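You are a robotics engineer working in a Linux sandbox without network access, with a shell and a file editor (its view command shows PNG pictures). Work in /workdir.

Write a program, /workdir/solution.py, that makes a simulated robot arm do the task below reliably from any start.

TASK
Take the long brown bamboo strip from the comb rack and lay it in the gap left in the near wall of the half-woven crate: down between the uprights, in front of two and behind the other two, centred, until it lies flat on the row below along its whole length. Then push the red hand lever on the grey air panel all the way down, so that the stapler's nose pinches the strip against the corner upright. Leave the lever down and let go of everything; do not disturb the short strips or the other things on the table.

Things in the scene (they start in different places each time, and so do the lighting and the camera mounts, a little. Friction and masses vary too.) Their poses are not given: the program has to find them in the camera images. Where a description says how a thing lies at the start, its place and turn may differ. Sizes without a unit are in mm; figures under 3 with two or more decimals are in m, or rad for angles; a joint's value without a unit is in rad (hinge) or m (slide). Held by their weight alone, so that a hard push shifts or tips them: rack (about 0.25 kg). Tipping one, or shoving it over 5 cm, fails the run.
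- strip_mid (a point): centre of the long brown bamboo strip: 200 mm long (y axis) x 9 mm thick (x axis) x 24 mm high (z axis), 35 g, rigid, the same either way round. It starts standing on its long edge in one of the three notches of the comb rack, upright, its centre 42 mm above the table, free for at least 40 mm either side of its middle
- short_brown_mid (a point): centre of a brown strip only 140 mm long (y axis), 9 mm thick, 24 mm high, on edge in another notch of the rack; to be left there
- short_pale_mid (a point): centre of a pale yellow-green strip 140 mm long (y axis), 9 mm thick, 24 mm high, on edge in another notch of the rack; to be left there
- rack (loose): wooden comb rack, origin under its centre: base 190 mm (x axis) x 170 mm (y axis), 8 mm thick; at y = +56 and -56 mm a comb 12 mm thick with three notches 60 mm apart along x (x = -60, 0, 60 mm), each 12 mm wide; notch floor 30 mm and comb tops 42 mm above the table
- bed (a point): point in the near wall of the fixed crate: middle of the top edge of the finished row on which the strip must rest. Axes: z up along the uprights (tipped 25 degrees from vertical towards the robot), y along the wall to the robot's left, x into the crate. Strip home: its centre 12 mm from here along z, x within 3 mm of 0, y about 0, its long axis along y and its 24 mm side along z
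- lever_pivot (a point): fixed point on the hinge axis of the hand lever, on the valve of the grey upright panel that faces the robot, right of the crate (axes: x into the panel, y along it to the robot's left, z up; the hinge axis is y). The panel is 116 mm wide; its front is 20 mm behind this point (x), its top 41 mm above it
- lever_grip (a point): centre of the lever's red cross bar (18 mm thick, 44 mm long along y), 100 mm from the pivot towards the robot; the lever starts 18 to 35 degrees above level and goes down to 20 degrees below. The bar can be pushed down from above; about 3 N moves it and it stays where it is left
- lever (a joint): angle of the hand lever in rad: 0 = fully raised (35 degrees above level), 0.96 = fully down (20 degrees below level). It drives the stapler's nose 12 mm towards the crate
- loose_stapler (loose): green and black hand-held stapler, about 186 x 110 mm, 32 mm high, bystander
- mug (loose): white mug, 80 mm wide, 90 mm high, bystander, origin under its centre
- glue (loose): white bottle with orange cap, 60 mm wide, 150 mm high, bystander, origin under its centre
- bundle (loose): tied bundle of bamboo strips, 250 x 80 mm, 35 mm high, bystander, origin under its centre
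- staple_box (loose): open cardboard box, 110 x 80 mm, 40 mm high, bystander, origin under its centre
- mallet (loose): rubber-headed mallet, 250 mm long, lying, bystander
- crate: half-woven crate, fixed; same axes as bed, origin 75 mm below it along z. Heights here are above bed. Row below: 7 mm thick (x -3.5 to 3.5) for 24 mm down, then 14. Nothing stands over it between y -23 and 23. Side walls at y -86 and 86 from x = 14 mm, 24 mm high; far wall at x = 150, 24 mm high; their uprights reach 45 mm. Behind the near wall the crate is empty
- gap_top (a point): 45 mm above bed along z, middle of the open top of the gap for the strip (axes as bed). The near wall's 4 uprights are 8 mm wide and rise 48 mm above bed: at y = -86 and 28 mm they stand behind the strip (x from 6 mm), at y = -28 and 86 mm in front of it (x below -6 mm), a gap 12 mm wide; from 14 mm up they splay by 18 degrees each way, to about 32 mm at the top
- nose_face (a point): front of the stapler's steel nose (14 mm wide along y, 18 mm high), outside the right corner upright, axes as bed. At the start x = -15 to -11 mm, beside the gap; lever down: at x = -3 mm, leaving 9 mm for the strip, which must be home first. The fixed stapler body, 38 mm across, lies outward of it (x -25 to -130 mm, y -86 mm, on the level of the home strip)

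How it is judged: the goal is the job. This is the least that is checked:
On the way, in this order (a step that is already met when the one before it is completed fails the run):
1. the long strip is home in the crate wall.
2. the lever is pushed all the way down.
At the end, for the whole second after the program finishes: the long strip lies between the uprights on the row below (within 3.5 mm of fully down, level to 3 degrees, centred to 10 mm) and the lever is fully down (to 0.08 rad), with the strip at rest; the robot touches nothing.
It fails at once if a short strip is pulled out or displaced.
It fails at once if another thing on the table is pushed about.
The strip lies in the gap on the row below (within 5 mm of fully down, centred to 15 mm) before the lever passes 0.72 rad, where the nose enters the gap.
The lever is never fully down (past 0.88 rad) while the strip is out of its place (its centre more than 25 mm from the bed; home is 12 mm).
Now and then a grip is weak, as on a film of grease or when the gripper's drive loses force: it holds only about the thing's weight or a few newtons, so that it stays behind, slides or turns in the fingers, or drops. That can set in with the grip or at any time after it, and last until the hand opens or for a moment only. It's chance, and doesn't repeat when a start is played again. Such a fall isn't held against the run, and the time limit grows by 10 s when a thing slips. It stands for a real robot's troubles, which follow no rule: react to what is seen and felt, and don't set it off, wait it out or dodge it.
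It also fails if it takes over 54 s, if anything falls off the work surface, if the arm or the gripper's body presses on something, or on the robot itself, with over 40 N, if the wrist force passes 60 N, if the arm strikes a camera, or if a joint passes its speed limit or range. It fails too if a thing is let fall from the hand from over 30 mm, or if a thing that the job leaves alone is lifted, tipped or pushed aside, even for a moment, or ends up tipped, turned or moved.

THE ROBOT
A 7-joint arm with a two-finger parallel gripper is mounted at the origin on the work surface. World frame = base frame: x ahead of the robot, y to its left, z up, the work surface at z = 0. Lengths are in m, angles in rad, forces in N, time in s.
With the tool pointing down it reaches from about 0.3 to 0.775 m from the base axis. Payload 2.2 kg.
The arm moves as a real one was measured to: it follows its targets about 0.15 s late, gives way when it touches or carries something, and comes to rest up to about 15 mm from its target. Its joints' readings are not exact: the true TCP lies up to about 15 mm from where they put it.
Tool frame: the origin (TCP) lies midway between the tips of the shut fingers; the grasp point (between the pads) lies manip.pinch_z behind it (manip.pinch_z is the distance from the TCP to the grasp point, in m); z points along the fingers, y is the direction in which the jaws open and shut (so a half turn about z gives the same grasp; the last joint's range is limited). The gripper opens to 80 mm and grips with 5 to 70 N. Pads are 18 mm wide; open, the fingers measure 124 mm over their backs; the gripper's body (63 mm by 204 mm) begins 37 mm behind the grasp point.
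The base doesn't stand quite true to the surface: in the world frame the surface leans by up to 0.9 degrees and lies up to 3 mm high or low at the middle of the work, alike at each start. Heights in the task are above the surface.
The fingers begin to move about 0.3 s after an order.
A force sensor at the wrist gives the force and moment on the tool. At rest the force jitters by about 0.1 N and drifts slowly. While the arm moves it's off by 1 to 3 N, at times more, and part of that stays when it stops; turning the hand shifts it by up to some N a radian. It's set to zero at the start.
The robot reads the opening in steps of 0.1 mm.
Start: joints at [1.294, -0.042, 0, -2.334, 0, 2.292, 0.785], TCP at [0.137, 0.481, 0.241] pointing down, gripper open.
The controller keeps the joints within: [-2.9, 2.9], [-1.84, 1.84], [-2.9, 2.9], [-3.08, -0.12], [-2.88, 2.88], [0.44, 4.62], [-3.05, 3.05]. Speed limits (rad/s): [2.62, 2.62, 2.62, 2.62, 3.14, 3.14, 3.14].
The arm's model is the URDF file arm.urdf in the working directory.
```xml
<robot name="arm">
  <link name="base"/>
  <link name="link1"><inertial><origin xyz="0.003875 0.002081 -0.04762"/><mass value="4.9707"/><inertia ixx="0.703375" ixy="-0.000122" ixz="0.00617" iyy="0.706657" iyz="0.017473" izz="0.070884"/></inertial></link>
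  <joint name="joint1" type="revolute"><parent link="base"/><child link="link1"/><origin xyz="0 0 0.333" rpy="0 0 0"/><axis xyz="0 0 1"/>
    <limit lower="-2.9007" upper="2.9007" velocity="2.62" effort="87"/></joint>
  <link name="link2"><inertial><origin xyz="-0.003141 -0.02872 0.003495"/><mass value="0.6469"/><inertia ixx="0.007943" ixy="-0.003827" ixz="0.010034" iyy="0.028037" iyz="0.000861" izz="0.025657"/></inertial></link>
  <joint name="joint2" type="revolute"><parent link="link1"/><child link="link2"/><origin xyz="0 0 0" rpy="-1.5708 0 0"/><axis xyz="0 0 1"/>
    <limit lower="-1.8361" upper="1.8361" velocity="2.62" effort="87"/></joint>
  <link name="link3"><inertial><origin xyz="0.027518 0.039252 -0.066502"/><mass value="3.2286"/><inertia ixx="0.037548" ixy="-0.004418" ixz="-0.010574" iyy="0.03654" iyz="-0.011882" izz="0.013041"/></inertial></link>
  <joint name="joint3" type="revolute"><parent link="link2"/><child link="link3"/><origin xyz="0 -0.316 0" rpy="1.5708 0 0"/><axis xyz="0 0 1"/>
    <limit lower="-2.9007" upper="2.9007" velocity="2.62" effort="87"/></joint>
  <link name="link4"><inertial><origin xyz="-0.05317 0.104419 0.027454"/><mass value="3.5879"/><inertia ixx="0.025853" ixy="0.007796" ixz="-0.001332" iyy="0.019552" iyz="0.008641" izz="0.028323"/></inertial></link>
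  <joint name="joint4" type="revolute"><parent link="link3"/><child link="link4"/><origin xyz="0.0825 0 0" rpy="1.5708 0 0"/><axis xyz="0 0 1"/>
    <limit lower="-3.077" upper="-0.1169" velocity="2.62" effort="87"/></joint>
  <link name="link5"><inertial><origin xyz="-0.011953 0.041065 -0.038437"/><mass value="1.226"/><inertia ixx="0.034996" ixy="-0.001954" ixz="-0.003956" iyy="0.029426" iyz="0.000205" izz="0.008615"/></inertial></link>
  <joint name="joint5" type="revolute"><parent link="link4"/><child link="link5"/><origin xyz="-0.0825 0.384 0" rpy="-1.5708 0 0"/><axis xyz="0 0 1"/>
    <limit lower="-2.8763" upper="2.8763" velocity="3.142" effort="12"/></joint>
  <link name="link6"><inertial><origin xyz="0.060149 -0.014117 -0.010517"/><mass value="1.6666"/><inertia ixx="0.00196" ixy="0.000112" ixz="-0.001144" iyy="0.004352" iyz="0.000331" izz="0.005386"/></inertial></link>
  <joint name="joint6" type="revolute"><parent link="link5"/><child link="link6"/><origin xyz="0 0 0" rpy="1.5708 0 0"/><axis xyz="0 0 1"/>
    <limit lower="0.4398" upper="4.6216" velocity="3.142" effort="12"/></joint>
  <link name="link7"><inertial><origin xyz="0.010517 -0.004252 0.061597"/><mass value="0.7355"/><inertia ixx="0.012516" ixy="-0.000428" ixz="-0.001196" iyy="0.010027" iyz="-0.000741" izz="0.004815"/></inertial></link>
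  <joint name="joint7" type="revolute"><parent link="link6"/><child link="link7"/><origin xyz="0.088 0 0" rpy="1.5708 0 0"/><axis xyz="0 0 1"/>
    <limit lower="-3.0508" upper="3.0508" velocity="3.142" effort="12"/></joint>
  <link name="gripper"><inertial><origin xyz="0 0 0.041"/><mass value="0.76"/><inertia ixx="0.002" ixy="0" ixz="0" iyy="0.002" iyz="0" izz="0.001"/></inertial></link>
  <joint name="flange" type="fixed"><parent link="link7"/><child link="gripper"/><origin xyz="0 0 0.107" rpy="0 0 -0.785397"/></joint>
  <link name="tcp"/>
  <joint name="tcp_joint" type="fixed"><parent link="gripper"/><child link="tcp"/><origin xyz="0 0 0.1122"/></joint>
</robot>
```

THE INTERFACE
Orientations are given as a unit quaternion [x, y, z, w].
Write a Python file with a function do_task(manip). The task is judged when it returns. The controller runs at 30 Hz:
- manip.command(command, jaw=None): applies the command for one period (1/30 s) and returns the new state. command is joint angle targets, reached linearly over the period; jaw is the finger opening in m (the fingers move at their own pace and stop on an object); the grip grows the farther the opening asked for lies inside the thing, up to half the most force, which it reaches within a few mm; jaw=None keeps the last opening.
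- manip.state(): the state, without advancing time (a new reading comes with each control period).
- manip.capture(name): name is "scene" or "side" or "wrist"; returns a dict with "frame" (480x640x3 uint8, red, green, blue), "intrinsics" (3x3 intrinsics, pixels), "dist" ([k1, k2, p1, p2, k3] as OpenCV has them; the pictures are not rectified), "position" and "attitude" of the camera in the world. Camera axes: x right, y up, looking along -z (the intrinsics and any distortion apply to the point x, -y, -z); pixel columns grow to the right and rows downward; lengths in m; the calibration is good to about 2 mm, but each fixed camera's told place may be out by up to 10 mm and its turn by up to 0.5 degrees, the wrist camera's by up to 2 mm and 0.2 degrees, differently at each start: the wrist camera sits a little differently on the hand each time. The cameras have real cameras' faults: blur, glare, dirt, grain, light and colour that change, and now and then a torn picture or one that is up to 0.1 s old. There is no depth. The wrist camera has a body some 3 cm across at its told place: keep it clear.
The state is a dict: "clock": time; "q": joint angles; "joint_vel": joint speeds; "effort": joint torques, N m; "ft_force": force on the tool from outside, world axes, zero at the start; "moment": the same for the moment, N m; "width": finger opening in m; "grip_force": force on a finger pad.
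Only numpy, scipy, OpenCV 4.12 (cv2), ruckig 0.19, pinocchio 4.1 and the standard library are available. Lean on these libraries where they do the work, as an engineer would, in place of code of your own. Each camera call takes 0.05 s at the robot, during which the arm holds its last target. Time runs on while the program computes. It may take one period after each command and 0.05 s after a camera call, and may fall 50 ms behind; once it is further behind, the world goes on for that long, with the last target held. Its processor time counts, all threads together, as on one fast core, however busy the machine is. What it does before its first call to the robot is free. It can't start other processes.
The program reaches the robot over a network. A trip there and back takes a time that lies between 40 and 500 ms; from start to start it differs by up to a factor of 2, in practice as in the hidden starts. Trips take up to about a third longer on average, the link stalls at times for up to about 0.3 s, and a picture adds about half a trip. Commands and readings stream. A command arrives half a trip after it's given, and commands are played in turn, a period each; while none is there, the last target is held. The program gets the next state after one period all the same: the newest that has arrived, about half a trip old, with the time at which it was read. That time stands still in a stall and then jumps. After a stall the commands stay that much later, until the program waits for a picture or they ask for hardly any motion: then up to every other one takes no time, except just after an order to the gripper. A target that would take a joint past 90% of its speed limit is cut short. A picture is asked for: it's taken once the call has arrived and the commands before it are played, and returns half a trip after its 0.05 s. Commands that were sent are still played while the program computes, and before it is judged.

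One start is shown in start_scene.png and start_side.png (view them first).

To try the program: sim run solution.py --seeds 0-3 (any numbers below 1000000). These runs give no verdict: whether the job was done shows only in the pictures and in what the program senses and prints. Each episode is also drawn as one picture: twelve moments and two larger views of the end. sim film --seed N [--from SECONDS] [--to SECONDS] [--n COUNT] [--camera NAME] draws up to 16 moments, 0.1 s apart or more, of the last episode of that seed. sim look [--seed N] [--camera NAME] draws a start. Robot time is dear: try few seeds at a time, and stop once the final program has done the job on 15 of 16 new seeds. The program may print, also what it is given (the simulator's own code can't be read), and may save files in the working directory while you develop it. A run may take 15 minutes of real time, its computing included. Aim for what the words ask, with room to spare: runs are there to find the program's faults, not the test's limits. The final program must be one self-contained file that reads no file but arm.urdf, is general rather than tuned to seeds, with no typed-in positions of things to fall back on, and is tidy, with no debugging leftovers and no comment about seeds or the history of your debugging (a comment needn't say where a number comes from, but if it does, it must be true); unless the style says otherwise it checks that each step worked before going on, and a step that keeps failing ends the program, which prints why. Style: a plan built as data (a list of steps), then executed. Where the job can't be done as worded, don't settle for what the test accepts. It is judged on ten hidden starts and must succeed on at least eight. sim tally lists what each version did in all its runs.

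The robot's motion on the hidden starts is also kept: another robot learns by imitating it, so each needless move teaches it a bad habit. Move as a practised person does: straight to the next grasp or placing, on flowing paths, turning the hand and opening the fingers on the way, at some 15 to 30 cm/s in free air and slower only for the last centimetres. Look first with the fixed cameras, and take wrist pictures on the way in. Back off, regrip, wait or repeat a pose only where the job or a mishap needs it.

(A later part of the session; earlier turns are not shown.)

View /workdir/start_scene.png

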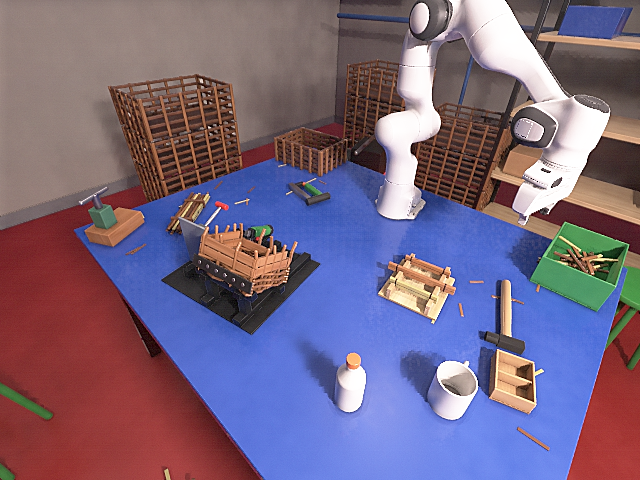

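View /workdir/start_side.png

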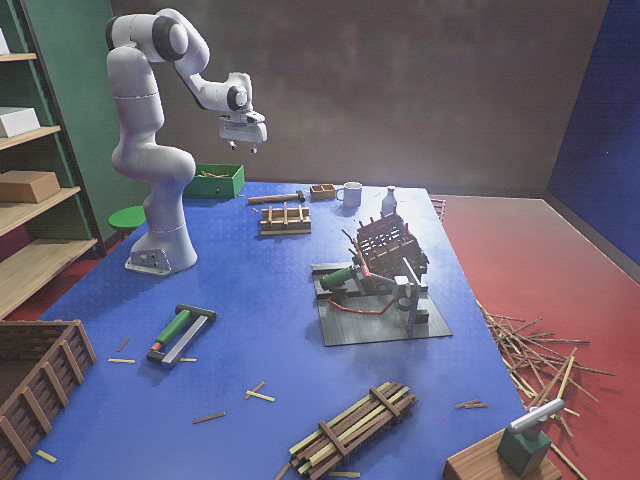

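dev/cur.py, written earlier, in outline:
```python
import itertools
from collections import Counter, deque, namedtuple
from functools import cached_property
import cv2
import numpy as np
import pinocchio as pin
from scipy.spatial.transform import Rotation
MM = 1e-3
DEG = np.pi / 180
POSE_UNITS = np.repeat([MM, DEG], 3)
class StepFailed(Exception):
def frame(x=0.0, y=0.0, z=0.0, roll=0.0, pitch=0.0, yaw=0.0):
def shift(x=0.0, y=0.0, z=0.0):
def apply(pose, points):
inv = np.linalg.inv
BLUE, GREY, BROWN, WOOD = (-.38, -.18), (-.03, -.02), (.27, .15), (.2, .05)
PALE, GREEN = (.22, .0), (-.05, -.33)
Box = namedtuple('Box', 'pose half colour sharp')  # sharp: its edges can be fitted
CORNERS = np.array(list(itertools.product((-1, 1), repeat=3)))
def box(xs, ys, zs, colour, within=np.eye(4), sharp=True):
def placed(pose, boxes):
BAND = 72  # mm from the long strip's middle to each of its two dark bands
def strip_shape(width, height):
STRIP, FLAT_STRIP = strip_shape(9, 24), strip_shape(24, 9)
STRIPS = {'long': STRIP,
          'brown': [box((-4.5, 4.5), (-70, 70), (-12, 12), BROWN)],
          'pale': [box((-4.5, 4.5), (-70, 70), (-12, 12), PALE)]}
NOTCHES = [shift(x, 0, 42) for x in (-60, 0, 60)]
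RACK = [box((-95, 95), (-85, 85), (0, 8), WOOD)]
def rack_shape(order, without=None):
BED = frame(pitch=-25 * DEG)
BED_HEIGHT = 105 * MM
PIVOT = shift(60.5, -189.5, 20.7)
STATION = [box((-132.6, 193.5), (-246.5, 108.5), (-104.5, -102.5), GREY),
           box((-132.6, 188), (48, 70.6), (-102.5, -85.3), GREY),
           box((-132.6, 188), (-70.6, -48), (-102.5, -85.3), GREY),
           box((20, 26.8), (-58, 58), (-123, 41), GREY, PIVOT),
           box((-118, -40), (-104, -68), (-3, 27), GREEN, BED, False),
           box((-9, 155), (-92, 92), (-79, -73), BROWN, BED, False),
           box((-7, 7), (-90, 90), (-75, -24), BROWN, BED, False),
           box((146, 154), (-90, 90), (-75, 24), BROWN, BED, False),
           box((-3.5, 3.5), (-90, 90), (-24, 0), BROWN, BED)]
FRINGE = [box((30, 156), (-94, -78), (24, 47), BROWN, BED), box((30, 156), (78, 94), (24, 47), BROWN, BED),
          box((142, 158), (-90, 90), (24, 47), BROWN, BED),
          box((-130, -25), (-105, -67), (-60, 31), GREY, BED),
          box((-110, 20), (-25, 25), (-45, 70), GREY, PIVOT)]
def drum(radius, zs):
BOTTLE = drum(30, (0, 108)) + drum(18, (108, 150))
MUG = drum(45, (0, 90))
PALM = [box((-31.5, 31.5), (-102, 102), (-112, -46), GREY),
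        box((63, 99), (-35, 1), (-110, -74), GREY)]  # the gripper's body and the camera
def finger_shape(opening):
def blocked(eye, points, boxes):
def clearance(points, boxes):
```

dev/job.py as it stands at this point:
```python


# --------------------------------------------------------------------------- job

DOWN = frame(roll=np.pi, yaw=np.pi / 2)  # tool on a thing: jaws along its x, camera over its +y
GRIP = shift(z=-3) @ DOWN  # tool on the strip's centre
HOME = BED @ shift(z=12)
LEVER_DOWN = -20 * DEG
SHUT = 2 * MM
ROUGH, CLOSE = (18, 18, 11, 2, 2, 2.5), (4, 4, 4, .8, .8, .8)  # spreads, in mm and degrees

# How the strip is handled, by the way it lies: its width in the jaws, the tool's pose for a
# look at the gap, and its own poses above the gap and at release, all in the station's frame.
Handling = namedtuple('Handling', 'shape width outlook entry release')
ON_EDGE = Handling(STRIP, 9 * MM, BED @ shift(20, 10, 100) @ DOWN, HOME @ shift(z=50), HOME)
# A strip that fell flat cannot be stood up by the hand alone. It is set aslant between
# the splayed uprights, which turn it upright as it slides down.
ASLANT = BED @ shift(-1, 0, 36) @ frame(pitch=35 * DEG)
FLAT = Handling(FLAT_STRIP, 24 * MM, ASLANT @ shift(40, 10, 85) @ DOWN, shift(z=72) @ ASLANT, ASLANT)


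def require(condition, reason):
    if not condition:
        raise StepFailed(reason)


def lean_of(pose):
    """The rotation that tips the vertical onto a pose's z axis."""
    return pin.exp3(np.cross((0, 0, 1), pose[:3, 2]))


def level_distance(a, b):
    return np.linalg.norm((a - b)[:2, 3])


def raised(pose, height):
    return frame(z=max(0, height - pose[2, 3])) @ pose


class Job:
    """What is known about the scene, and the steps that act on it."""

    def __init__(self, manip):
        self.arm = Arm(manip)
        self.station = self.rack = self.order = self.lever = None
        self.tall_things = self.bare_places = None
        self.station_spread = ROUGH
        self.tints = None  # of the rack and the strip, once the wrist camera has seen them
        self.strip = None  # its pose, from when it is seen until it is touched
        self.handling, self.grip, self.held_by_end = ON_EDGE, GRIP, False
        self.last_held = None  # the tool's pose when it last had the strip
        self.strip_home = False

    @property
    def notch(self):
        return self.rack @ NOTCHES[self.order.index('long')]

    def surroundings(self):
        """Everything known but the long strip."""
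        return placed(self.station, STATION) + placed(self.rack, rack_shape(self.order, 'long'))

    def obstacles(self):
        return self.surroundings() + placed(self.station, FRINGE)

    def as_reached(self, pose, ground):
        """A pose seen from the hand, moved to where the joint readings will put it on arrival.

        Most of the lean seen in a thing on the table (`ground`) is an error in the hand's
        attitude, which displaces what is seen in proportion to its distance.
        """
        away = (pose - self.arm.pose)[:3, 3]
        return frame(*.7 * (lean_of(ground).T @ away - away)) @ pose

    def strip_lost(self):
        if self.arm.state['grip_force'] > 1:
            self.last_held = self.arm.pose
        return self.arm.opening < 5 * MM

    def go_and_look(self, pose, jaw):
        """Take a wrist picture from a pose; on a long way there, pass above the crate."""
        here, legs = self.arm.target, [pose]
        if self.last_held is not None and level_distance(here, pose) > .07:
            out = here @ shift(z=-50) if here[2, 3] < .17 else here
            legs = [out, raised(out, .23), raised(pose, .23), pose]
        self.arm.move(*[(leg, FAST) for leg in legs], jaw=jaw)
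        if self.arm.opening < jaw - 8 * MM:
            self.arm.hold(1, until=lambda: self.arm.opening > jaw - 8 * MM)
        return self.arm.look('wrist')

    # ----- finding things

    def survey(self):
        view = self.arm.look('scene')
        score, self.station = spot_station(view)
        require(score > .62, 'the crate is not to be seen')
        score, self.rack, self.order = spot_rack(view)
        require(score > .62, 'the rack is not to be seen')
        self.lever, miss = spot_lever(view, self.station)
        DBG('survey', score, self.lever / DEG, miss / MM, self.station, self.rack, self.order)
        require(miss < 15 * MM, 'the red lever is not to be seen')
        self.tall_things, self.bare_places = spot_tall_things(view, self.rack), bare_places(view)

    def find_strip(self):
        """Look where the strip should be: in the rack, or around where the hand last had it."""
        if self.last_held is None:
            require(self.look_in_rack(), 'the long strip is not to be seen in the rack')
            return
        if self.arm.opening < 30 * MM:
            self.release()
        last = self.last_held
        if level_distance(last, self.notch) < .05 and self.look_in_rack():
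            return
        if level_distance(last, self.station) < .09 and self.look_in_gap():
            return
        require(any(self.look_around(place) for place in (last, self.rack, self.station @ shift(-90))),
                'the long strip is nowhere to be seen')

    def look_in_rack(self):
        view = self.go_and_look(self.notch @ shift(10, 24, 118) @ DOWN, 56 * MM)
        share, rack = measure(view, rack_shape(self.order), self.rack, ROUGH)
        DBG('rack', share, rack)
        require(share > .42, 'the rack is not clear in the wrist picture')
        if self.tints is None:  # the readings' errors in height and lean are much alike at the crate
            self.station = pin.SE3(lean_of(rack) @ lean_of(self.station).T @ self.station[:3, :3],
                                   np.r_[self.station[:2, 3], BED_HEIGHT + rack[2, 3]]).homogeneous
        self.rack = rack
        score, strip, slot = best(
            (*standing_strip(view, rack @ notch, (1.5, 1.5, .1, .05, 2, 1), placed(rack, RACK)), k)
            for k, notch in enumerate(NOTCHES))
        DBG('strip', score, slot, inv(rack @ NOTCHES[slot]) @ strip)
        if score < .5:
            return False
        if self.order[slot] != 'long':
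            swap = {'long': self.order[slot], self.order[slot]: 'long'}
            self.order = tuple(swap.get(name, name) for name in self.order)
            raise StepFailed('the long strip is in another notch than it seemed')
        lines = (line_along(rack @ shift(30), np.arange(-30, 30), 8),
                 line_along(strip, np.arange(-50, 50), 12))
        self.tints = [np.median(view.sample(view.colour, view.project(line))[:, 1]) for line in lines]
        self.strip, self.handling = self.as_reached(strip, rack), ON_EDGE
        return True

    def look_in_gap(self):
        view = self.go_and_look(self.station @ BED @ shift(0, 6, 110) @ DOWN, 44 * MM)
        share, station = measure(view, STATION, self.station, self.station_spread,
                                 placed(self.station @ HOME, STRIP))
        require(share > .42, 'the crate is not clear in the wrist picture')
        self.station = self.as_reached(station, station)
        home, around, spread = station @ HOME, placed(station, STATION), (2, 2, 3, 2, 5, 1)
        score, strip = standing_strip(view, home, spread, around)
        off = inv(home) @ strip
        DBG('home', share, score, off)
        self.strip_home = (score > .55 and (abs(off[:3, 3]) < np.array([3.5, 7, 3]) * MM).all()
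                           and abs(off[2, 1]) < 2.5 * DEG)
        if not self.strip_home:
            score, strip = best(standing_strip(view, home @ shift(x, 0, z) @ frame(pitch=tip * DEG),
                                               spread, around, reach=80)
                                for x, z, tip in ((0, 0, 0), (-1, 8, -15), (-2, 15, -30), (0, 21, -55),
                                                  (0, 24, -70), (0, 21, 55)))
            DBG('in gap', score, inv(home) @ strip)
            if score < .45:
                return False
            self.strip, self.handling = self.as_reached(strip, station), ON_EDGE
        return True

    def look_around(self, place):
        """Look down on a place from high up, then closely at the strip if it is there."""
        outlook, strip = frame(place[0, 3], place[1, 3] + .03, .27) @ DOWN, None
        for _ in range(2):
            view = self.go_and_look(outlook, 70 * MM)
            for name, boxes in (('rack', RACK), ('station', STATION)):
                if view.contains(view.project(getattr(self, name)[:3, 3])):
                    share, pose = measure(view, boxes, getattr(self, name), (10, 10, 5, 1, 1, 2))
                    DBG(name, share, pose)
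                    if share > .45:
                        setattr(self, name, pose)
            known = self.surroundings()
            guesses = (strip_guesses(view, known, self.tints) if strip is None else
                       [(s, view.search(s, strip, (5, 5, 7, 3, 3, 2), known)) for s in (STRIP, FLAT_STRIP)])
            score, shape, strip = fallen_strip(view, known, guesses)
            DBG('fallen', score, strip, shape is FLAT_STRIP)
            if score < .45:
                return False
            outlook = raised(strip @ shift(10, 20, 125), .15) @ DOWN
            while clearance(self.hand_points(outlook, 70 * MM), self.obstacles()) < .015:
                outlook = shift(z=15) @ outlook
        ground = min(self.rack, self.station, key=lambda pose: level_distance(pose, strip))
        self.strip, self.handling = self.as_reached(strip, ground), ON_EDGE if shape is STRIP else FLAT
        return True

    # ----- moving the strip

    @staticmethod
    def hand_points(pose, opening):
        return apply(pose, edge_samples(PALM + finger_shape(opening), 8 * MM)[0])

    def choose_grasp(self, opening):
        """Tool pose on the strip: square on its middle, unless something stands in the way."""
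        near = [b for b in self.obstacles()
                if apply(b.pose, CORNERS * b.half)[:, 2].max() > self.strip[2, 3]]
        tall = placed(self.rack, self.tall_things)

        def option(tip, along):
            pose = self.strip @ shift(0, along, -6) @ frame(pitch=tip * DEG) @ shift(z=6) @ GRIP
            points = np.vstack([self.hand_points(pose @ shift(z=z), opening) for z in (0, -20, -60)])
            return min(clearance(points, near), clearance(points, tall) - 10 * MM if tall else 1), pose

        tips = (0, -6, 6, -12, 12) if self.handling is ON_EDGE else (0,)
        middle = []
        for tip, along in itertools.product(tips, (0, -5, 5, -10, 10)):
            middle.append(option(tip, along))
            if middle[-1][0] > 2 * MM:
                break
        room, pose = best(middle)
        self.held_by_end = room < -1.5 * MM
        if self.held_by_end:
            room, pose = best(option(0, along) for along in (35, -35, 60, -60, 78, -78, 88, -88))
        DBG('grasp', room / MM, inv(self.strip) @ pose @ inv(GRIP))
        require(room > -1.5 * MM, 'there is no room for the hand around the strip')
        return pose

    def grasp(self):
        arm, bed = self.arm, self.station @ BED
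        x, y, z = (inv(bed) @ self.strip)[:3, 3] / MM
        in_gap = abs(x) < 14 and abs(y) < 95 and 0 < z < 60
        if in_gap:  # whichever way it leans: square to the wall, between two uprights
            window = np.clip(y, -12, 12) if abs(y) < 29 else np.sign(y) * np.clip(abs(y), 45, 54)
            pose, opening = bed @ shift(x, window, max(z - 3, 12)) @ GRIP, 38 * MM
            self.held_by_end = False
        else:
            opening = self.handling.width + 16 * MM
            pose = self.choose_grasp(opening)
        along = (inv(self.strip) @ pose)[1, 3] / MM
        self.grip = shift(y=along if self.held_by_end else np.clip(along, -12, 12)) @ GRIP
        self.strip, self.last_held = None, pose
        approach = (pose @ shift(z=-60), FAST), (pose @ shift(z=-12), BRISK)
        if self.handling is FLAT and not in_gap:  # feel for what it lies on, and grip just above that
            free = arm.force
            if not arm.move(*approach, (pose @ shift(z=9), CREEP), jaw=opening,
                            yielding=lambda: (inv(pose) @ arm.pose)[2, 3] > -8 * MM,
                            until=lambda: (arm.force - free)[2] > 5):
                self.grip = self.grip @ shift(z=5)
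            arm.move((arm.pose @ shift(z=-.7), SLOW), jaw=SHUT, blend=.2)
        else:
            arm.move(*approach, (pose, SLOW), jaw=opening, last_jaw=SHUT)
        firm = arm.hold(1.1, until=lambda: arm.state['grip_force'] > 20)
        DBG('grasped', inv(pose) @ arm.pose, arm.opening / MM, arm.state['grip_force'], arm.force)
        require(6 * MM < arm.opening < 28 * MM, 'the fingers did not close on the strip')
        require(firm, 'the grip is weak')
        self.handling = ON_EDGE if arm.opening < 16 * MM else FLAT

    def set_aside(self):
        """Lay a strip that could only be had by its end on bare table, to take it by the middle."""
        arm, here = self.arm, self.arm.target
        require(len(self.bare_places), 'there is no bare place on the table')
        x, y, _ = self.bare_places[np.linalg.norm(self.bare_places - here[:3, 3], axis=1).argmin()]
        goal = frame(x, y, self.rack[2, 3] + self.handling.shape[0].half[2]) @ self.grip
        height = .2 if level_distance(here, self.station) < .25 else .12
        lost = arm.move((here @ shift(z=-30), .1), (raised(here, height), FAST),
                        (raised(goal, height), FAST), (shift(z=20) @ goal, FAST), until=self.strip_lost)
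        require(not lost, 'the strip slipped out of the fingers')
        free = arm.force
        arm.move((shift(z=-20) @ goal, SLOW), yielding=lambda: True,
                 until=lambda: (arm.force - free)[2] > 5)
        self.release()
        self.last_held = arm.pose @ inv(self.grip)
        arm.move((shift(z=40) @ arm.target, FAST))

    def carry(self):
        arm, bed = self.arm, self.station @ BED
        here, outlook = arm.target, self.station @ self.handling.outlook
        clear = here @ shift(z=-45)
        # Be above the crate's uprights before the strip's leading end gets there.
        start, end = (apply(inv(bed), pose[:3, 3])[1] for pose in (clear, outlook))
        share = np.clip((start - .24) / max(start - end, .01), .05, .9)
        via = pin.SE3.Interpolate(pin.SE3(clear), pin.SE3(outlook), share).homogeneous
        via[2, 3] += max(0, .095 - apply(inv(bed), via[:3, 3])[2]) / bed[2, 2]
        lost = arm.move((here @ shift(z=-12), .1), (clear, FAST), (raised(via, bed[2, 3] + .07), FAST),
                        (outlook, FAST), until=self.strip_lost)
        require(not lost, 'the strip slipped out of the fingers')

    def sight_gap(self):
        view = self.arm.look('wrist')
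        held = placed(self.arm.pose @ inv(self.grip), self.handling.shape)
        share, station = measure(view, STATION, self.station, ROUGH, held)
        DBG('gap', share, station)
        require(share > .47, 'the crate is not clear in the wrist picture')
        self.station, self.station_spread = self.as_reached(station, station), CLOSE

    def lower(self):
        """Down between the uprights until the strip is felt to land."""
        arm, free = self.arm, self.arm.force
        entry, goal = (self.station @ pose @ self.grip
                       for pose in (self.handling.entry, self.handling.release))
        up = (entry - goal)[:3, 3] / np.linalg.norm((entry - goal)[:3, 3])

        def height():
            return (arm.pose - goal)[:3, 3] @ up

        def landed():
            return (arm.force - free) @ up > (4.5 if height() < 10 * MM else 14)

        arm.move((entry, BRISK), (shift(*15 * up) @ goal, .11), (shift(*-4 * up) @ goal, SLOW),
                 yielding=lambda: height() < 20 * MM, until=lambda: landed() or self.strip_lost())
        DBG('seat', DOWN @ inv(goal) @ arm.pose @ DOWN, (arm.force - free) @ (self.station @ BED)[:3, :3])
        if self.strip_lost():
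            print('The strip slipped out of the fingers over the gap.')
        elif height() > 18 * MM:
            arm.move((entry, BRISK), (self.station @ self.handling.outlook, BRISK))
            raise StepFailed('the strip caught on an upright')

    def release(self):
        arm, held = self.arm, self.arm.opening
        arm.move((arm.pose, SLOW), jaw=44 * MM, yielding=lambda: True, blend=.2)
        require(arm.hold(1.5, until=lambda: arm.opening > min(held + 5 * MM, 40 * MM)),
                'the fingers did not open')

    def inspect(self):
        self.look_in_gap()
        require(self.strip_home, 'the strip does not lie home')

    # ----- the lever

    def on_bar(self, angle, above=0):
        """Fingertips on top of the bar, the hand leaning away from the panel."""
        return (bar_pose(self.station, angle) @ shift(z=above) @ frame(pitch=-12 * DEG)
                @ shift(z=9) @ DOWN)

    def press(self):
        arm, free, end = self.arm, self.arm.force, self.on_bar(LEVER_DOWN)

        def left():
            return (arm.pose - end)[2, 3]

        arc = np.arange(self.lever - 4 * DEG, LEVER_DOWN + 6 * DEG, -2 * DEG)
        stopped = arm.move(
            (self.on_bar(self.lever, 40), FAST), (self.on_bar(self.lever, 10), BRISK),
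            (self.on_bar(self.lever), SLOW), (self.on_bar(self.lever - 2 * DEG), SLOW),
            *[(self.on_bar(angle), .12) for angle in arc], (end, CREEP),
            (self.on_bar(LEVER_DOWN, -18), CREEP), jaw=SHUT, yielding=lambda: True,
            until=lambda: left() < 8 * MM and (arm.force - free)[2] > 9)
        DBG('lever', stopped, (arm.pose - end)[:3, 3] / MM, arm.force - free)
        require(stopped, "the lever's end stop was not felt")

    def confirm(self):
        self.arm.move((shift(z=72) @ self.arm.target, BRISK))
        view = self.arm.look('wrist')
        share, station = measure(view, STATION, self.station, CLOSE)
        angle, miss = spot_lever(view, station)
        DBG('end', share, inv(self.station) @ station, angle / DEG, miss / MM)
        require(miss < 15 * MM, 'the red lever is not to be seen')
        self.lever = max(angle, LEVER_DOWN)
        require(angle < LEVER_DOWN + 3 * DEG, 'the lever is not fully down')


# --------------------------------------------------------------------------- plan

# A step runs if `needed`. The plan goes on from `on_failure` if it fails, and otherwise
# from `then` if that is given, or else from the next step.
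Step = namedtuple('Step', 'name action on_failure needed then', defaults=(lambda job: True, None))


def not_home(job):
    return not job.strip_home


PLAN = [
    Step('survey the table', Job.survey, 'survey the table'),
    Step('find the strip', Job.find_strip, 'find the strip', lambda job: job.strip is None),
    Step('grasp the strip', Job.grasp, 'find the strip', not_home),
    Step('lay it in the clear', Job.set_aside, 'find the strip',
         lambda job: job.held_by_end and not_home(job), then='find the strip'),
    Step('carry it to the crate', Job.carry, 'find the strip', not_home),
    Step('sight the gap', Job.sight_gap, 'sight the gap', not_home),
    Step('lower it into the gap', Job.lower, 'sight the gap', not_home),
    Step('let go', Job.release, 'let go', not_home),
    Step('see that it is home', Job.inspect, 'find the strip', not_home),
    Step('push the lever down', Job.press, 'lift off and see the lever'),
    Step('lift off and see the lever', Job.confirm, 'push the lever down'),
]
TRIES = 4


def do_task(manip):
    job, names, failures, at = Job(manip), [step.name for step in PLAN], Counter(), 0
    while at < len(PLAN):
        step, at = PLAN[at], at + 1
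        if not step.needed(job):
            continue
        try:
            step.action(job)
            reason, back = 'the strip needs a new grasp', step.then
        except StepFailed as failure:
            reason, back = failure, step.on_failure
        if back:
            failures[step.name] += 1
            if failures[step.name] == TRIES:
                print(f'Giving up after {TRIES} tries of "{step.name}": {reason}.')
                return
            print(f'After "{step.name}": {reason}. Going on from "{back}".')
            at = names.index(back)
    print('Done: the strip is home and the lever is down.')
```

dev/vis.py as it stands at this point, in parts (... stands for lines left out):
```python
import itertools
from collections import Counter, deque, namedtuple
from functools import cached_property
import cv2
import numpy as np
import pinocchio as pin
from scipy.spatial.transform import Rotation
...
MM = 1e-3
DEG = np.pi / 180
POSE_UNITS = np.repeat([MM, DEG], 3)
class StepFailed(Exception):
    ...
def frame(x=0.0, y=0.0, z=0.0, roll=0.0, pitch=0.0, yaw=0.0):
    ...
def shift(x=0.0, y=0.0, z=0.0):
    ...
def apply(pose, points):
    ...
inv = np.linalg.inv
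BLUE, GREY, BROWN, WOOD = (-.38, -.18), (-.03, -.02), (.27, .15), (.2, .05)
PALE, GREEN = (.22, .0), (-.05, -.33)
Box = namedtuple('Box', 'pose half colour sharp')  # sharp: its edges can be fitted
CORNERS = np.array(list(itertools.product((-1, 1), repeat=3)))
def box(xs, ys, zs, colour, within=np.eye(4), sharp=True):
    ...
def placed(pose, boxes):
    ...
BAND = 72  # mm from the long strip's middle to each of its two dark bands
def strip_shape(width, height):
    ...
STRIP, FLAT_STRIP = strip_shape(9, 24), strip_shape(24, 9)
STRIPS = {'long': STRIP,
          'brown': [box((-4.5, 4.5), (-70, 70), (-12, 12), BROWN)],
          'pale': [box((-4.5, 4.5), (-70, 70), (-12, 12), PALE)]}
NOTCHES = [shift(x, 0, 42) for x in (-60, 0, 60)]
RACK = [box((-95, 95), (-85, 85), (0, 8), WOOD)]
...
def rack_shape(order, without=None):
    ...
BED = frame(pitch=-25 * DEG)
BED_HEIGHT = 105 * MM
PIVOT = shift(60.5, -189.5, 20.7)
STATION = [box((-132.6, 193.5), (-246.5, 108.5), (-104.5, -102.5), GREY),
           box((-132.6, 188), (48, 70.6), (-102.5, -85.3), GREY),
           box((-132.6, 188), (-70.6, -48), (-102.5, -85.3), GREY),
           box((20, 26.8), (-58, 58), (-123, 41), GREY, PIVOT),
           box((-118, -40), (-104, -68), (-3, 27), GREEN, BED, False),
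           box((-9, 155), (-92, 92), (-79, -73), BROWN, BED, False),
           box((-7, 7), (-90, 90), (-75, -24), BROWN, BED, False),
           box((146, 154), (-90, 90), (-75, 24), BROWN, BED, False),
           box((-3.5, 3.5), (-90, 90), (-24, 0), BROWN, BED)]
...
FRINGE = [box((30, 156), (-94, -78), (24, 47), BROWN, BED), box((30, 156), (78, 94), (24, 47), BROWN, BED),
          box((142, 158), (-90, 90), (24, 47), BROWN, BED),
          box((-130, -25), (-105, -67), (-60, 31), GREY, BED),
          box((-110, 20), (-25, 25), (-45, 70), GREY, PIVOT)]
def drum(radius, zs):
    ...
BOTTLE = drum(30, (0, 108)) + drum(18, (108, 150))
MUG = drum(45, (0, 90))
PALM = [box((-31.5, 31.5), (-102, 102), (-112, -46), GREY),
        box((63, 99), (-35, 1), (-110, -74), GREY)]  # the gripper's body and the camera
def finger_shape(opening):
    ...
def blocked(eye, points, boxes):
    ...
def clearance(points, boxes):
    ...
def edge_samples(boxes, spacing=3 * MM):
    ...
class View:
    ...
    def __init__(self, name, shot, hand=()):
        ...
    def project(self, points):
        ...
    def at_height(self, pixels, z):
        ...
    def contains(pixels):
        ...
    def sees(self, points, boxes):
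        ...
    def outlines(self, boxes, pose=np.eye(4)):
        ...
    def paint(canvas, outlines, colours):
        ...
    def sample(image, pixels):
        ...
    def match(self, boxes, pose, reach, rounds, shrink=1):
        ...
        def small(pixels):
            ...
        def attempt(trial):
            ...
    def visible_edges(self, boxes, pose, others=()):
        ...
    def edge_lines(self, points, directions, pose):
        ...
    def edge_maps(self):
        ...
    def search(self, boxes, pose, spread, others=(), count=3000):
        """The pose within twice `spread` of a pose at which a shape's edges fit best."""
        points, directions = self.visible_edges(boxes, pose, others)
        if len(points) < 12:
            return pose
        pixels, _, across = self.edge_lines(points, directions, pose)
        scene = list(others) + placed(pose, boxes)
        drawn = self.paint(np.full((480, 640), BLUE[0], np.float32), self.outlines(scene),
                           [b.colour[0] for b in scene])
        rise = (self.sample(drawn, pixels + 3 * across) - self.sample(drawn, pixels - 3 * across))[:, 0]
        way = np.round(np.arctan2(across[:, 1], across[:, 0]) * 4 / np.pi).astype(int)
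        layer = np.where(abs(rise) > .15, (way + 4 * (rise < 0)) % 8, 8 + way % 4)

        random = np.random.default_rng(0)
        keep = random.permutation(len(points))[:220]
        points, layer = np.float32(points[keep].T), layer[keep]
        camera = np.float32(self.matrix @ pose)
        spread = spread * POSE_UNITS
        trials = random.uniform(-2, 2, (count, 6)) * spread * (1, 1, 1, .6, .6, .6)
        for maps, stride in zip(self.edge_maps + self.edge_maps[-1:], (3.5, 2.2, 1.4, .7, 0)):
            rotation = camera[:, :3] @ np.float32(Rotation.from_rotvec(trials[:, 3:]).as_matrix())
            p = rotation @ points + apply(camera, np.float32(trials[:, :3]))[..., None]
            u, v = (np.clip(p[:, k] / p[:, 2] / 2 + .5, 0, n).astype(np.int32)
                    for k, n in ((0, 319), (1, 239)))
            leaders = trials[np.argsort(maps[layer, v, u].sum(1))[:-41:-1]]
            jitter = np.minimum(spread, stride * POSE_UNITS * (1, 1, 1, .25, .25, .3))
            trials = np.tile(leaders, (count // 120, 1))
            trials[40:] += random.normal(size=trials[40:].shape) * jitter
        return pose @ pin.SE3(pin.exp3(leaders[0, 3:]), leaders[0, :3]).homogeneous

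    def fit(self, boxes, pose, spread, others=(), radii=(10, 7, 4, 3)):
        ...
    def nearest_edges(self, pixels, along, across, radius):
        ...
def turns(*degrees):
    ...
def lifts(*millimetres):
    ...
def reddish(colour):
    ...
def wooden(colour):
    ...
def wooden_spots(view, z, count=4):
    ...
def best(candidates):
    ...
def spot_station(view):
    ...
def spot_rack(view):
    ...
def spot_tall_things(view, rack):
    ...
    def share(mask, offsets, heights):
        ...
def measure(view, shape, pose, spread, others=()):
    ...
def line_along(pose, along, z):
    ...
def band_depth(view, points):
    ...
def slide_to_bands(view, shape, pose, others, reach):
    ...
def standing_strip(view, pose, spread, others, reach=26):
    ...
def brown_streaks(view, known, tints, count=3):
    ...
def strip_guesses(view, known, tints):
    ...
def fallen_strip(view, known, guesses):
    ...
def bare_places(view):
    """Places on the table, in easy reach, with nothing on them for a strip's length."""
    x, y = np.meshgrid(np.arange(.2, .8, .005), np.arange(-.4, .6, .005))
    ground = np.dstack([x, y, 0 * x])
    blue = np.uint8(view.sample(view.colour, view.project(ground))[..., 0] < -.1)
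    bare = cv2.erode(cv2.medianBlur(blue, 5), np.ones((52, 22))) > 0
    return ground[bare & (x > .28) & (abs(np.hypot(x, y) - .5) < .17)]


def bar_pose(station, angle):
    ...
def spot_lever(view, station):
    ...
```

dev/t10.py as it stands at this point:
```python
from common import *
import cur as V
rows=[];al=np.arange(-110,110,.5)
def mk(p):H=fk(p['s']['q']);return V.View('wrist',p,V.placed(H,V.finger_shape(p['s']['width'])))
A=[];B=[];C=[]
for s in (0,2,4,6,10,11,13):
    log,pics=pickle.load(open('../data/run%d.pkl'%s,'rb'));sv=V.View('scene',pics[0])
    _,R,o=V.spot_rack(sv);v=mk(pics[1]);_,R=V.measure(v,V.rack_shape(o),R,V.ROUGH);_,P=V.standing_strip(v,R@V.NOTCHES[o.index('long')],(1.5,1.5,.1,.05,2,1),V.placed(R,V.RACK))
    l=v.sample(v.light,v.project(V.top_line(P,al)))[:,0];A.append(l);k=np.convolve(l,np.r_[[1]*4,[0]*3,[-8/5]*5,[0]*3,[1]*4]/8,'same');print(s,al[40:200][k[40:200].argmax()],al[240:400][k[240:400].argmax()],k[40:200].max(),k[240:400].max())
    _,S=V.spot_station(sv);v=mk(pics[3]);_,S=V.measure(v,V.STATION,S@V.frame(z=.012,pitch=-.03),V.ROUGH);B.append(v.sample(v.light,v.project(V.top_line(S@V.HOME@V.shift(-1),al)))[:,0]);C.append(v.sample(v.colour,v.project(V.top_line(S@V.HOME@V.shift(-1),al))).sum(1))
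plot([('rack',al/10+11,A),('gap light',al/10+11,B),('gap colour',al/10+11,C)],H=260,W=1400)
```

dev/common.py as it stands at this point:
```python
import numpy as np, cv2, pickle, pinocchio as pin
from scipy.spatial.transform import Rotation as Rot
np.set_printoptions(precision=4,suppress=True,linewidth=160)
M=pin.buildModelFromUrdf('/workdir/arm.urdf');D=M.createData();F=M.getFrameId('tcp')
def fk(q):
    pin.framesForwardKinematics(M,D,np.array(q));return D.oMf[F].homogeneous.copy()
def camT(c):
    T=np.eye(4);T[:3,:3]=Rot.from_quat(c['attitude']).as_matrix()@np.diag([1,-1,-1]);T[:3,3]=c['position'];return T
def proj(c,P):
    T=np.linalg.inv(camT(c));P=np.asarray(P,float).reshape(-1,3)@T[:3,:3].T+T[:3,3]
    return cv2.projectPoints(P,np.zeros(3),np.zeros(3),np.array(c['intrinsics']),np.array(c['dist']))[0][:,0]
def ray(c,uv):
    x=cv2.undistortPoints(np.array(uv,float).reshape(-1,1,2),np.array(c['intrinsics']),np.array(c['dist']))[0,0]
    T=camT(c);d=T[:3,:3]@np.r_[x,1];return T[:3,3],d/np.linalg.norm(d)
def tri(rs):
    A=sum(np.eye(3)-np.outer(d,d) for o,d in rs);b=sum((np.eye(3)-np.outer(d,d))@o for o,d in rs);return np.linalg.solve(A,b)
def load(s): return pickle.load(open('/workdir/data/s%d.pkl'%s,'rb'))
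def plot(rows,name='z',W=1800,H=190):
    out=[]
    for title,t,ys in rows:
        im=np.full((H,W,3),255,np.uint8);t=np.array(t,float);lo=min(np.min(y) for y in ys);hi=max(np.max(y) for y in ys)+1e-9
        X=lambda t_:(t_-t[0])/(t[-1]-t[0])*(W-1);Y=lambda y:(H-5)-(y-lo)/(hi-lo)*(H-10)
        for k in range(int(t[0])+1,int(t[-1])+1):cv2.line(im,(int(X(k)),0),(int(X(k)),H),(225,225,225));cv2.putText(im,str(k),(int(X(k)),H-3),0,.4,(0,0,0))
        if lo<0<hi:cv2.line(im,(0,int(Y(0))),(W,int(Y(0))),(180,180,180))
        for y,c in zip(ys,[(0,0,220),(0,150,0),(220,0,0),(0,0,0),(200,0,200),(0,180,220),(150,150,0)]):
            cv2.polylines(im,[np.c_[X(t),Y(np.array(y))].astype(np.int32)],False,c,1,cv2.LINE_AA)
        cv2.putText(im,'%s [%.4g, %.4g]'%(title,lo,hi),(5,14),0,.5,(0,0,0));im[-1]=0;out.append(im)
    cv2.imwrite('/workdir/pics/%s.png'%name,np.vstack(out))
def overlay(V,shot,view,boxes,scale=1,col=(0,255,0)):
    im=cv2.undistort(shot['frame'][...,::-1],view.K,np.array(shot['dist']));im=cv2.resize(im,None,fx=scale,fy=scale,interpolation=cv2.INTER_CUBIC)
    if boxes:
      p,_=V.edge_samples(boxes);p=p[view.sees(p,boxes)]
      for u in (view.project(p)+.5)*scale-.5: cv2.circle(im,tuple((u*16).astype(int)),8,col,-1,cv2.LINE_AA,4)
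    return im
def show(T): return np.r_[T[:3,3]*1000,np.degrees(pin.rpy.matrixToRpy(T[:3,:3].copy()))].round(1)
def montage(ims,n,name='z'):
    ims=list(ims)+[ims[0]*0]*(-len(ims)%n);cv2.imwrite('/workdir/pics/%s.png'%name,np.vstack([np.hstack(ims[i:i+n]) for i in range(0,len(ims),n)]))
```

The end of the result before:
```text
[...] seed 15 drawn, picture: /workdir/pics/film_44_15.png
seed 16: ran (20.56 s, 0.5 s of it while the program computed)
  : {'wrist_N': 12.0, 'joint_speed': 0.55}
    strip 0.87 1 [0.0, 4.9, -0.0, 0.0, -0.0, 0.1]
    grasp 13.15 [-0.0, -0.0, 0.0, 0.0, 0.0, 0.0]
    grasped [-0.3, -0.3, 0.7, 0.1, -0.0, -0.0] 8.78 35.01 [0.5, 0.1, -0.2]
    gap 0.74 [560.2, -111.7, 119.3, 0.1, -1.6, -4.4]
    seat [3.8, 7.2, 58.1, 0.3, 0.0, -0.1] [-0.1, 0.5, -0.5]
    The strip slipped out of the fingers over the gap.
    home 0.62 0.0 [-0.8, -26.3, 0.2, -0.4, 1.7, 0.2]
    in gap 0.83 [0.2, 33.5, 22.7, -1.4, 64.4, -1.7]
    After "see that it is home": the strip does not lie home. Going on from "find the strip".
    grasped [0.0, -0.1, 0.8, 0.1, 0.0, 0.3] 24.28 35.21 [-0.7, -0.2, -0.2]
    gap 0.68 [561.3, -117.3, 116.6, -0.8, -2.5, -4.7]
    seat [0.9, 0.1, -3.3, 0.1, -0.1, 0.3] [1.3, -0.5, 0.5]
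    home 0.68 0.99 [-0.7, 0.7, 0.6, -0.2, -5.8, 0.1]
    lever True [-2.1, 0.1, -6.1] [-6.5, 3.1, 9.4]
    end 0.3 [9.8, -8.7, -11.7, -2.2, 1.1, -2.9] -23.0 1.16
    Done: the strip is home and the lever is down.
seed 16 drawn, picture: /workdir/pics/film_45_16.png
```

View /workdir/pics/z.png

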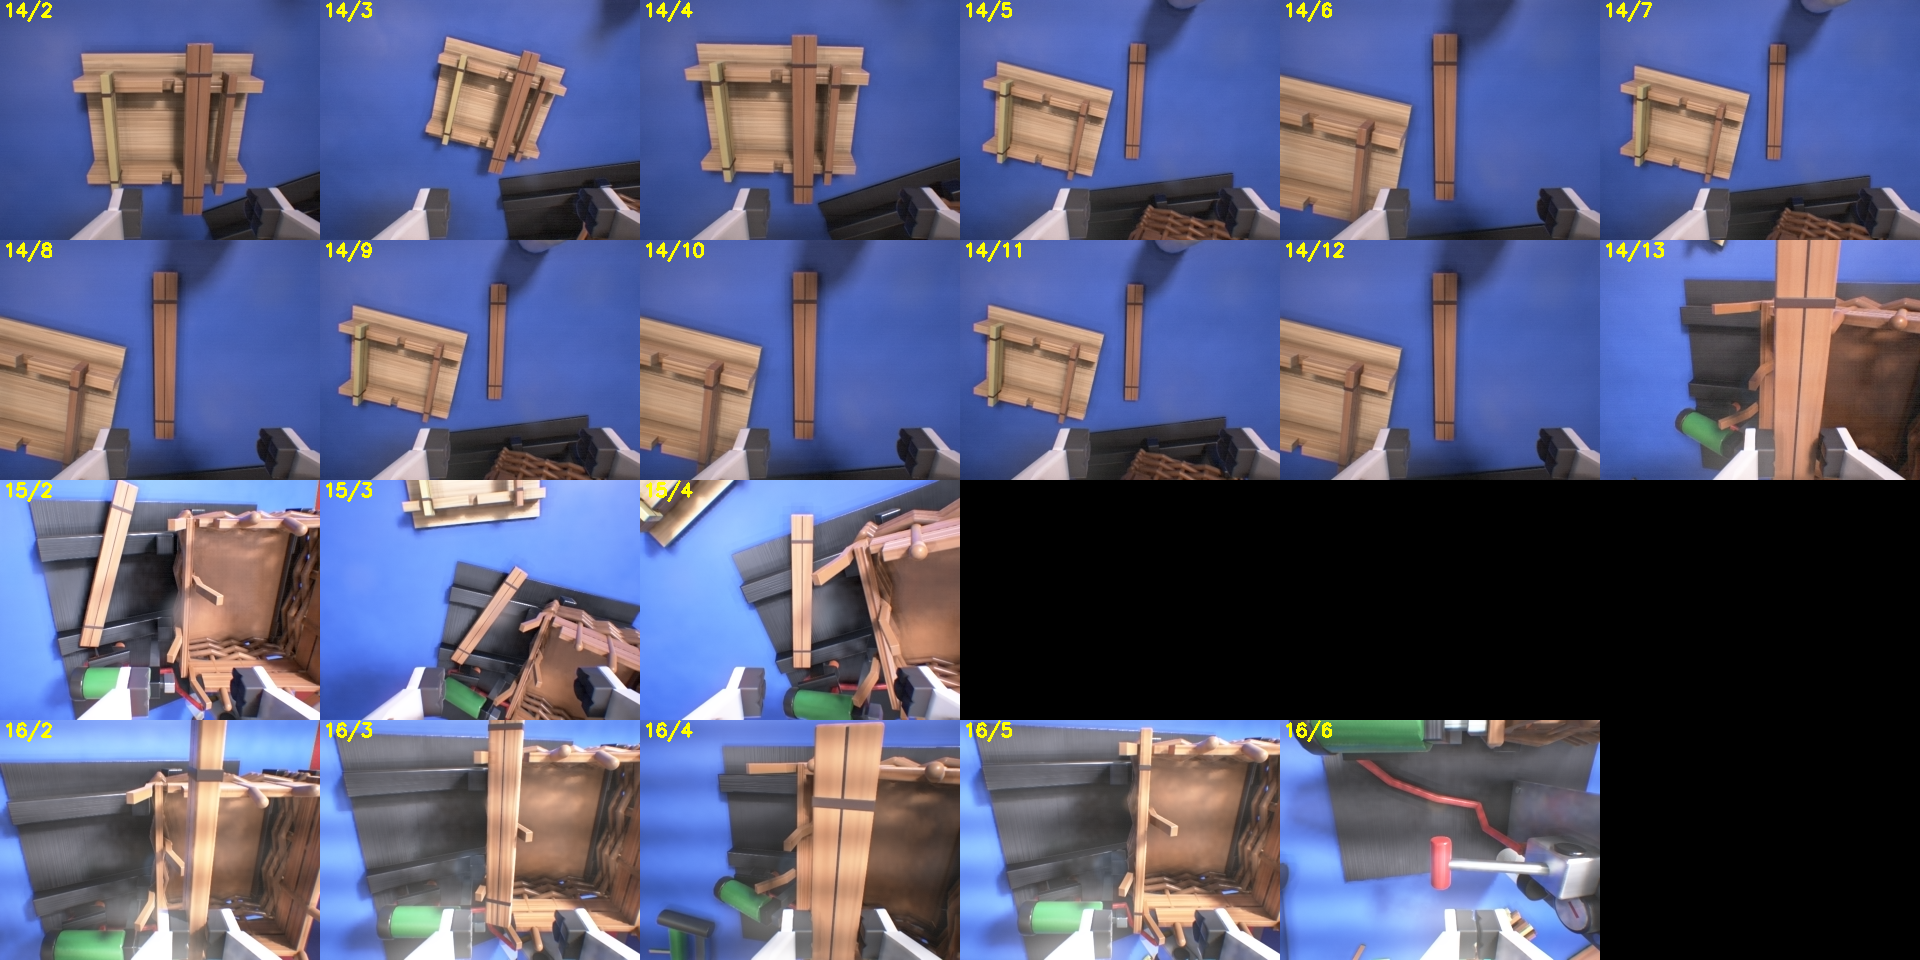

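```bash
cd /workdir/dev; python3 - <<'E'
def rep(s,a,b):
    assert a in s,a
    return s.replace(a,b)
s=open('job.py').read()
s=rep(s,'''        def option(tip, along):
            pose = self.strip @ shift(0, along, -6) @ frame(pitch=tip * DEG) @ shift(z=6) @ GRIP
''','''        def option(along, tip=0, lean=0):
            pose = (self.strip @ shift(0, along, -6) @ frame(pitch=tip * DEG) @ shift(z=6)
                    @ frame(roll=lean * DEG) @ GRIP)
''').replace("option(tip, along))","option(along, tip))")
s=rep(s,"            room, pose = best(option(0, along) for along in (35, -35, 60, -60, 78, -78, 88, -88))\n","""            for lean in (0, 25):
                room, pose = best(option(side * along, lean=-side * lean)
                                  for side in (1, -1) for along in (35, 60, 78, 88))
                if room > 2 * MM:
                    break
""")
s=rep(s,'''        along = (inv(self.strip) @ pose)[1, 3] / MM
        self.grip = shift(y=along if self.held_by_end else np.clip(along, -12, 12)) @ GRIP
''','''        self.grip = inv(self.strip) @ pose
        if not self.held_by_end:  # the jaws square the strip, and must fit between the uprights
            self.grip = shift(y=np.clip(self.grip[1, 3] / MM, -12, 12)) @ GRIP
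''')
s=rep(s,'''        require(len(self.bare_places), 'there is no bare place on the table')
        x, y, _ = self.bare_places[np.linalg.norm(self.bare_places - here[:3, 3], axis=1).argmin()]
        goal = frame(x, y, self.rack[2, 3] + self.handling.shape[0].half[2]) @ self.grip
''','''        things = self.obstacles() + placed(self.rack, self.tall_things)
        z = self.rack[2, 3] + self.handling.shape[0].half[2]
        places = sorted((frame(x, y, z) for x, y in self.bare_places),
                        key=lambda place: level_distance(place, here))
        place = next((p for p in places if clearance(self.hand_points(p @ GRIP, .08), things) > .03), None)
        require(place is not None, 'there is no bare place on the table')
        goal = place @ self.grip
''')
open('job.py','w').write(s)
s=open('vis.py').read()
s=rep(s,"    return ground[bare & (x > .28) & (abs(np.hypot(x, y) - .5) < .17)]","    bare &= (x > .26) & (abs(np.hypot(x, y) - .51) < .19)\n    return ground[::4, ::4, :2][bare[::4, ::4]]")
s=rep(s,"        random = np.random.default_rng(0)\n","").replace("random.permutation","self.random.permutation").replace("= random.uniform","= self.random.uniform").replace("+= random.normal","+= self.random.normal").replace("    maps = {}\n","    maps = {}\n    random = np.random.default_rng(0)\n")
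open('vis.py','w').write(s)
E
cat vis.py arm.py job.py dbg.py > cur.py
cat > t11.py <<'E'
from common import *
import cur as V,time
rng=np.random.default_rng(1)
def mk(p):H=fk(p['s']['q']);return V.View('wrist',p,V.placed(H,V.finger_shape(p['s']['width']))),H
for s in (0,2,3,4,5,6,8,9,10,11,17):
    log,pics=pickle.load(open('../data/run%d.pkl'%s,'rb'));sv=V.View('scene',pics[0]);_,R,o=V.spot_rack(sv);_,S=V.spot_station(sv);S=S@V.frame(z=.014,pitch=-.03);out=[s]
    for i,sh,P in ((1,V.rack_shape(o),R),(2,V.STATION,S)):
        v,H=mk(pics[i]);oth=V.placed(H@V.inv(V.GRIP),V.STRIP) if i==2 else []
        sc,T=V.best(V.measure(v,sh,P,V.ROUGH,oth) for _ in range(4));bad=[]
        for k in range(24):
            G=P if k<8 else T@V.frame(*rng.uniform(-1,1,6)*[.035,.03,.018,.04,.04,.05])
            a,Q=V.measure(v,sh,G,V.ROUGH,oth);e=np.linalg.norm((Q-T)[:3,3])*1000
            if e>1.5:bad.append((k,round(float(a),2),round(e)))
        out+=[round(sc,2),bad]
    j=V.Job.__new__(V.Job);j.arm=type('A',(),{'pose':H});T=j.as_reached(T,T);v,H=mk(pics[-1]);r=[V.measure(v,V.STATION,T,(6,6,6,1.2,1.2,1)) for _ in range(3)]
    print(*out,'|',round(V.spot_lever(v,T)[0]/V.DEG,1),[(round(float(a),2),round(float(V.spot_lever(v,b)[0]/V.DEG),1)) for a,b in r])
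E
cat > k2.py <<'E'
import os,pickle;os.chdir('/workdir')
import cur;from cur import *
cur.DBG=lambda *a:0
class Mn:
    def __init__(s):s.q=np.array([1.294,-.042,0,-2.334,0,2.292,.785]);s.t=0;s.tr=[];s.arm=None
    def state(s):return dict(q=s.q,clock=s.t,width=.009,grip_force=35,ft_force=np.zeros(3))
    def command(s,q,j):s.q=s.arm.planned[-1];s.t+=1/30;s.tr.append(s.arm.forward(s.q));return s.state()
for a in (35,38,41):
    A=BED@shift(-1,0,36)@frame(pitch=a*DEG);print(a,min(clearance(apply(shift(z=z)@A@GRIP,edge_samples(PALM)[0]),STATION+FRINGE) for z in range(-4,72,4)))
for s in range(20):
    v=View('scene',pickle.load(open('data/s%d.pkl'%s,'rb'))['scene']);_,S=spot_station(v);_,R,o=spot_rack(v);tt=spot_tall_things(v,R);out=[]
    for k in range(3):
        m=Mn();j=Job(m);m.arm=j.arm;j.station,j.rack,j.tall_things=S,R,tt;j.order=tuple(np.roll(['long','pale','brown'],k));j.strip=j.notch
        try:p=j.choose_grasp(.025)
        except StepFailed:out.append('noroom');continue
        g=(inv(j.strip)@p@inv(GRIP));j.arm.move((j.notch@shift(10,24,118)@DOWN,FAST));j.arm.move((p@shift(z=-60),FAST),(p,FAST));n=len(m.tr);j.carry()
        ob=placed(S,STATION+FRINGE);c1=min(clearance(j.hand_points(T,.03),ob+placed(R,tt)) for T in m.tr[::2]);sp=edge_samples(STRIP)[0]
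        c2=min(clearance(apply(T@inv(GRIP),sp),ob+placed(R,tt)) for T in m.tr[n:]);c3=min(clearance(apply(T@inv(GRIP),sp),placed(R,rack_shape(j.order,'long')[len(RACK):])) for T in m.tr[n:])
        out.append((round(c1/MM),round(c2/MM),round(c3/MM),round(g[1,3]/MM),round(g[0,2]/DEG)))
    th=j.obstacles()+placed(R,tt);print(s,out,sum(clearance(j.hand_points(frame(x,y,.0045)@GRIP,.08),th)>.03 for x,y in bare_places(v)))
E
export OMP_NUM_THREADS=1; python3 k2.py > /tmp/k2.txt & python3 t11.py; wait; cat /tmp/k2.txt
```

```text
0 0.62 [] 0.71 [(9, 0.48, 6), (13, 0.39, 8), (14, 0.33, 9)] | -14.5 [(0.56, -23.0), (0.56, -23.0), (0.54, -23.0)]
2 0.63 [] 0.77 [(11, 0.38, 7)] | -15.0 [(0.3, -22.0), (0.34, -23.5), (0.39, -22.5)]
3 0.61 [] 0.81 [(18, 0.54, 5)] | -19.0 [(0.62, -21.5), (0.61, -21.0), (0.66, -22.0)]
4 0.6 [] 0.73 [] | -19.0 [(0.55, -22.0), (0.59, -22.0), (0.54, -21.5)]
5 0.61 [] 0.74 [(9, 0.53, 2), (12, 0.55, 8)] | -18.0 [(0.51, -21.0), (0.4, -21.0), (0.51, -21.5)]
6 0.64 [] 0.81 [] | -17.5 [(0.47, -21.5), (0.48, -22.0), (0.48, -22.0)]
8 0.68 [] 0.73 [(19, 0.51, 9)] | -16.0 [(0.49, -22.0), (0.5, -22.5), (0.46, -22.5)]
9 0.66 [] 0.74 [] | -20.0 [(0.54, -23.0), (0.55, -23.0), (0.37, -22.0)]
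10 0.64 [] 0.83 [] | -16.0 [(0.5, -22.0), (0.57, -22.0), (0.53, -22.5)]
11 0.64 [] 0.77 [] | -18.5 [(0.58, -22.0), (0.54, -21.5), (0.6, -22.0)]
17 0.62 [] 0.79 [(13, 0.63, 2)] | -20.0 [(0.57, -21.5), (0.56, -22.5), (0.55, -22.0)]
35 0.008151969236415101
38 0.003143502952552753
41 -0.0008480726652680057
0 [(53, 43, 50, 0, 0), (53, 43, 50, 0, 0), (13, 37, 51, -10, 0)] 56
1 [(45, 41, 51, 0, 0), (45, 42, 51, 0, 0), (45, 42, 51, 0, 0)] 55
2 [(53, 43, 48, 0, 0), (46, 43, 49, 0, 0), (13, 40, 51, -5, 0)] 153
3 [(50, 43, 50, 0, 0), (45, 42, 51, 0, 0), (45, 40, 51, 0, 0)] 37
4 [(53, 43, 42, 0, 0), (53, 43, 45, 0, 0), (45, 36, 51, 0, 0)] 85
5 [(53, 43, 50, 0, 0), (53, 43, 50, 0, 0), (53, 43, 51, 0, 0)] 20
6 [(50, 38, 50, 0, 0), (39, 36, 51, 0, 0), (6, 19, 50, 10, 0)] 184
7 [(53, 43, 50, 0, 0), (52, 43, 50, 0, 0), (46, 38, 51, 0, 0)] 11
8 [(50, 43, 50, 0, 0), (45, 42, 51, 0, 0), (28, 41, 51, 0, 0)] 86
9 [(52, 43, 50, 0, 0), (48, 35, 50, 0, 0), (24, 35, 51, 0, 0)] 64
10 [(53, 43, 50, 0, 0), (53, 43, 50, 0, 0), (33, 43, 51, 0, 0)] 128
11 [(53, 43, 45, 0, 0), (53, 43, 48, 0, 0), (50, 43, 51, 0, 0)] 15
12 [(53, 43, 50, 0, 0), (53, 43, 50, 0, 0), (53, 43, 51, 0, 0)] 50
13 [(53, 43, 50, 0, 0), (53, 43, 51, 0, 0), (53, 43, 51, 0, 0)] 18
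14 [(53, 43, 50, 0, 0), (52, 43, 50, 0, 0), (45, 42, 51, 0, 0)] 66
15 [(53, 43, 51, 0, 0), (52, 43, 51, 0, 0), (46, 34, 51, 0, 0)] 17
16 [(47, 34, 51, 0, 0), (47, 30, 50, 0, 0), (19, 31, 50, 0, 0)] 21
17 [(53, 43, 48, 0, 0), (53, 43, 49, 0, 0), (50, 43, 51, 0, 0)] 47
18 [(53, 43, 50, 0, 0), (53, 43, 50, 0, 0), (52, 43, 51, 0, 0)] 38
19 [(53, 43, 49, 0, 0), (52, 43, 50, 0, 0), (48, 38, 51, 0, 0)] 60
```

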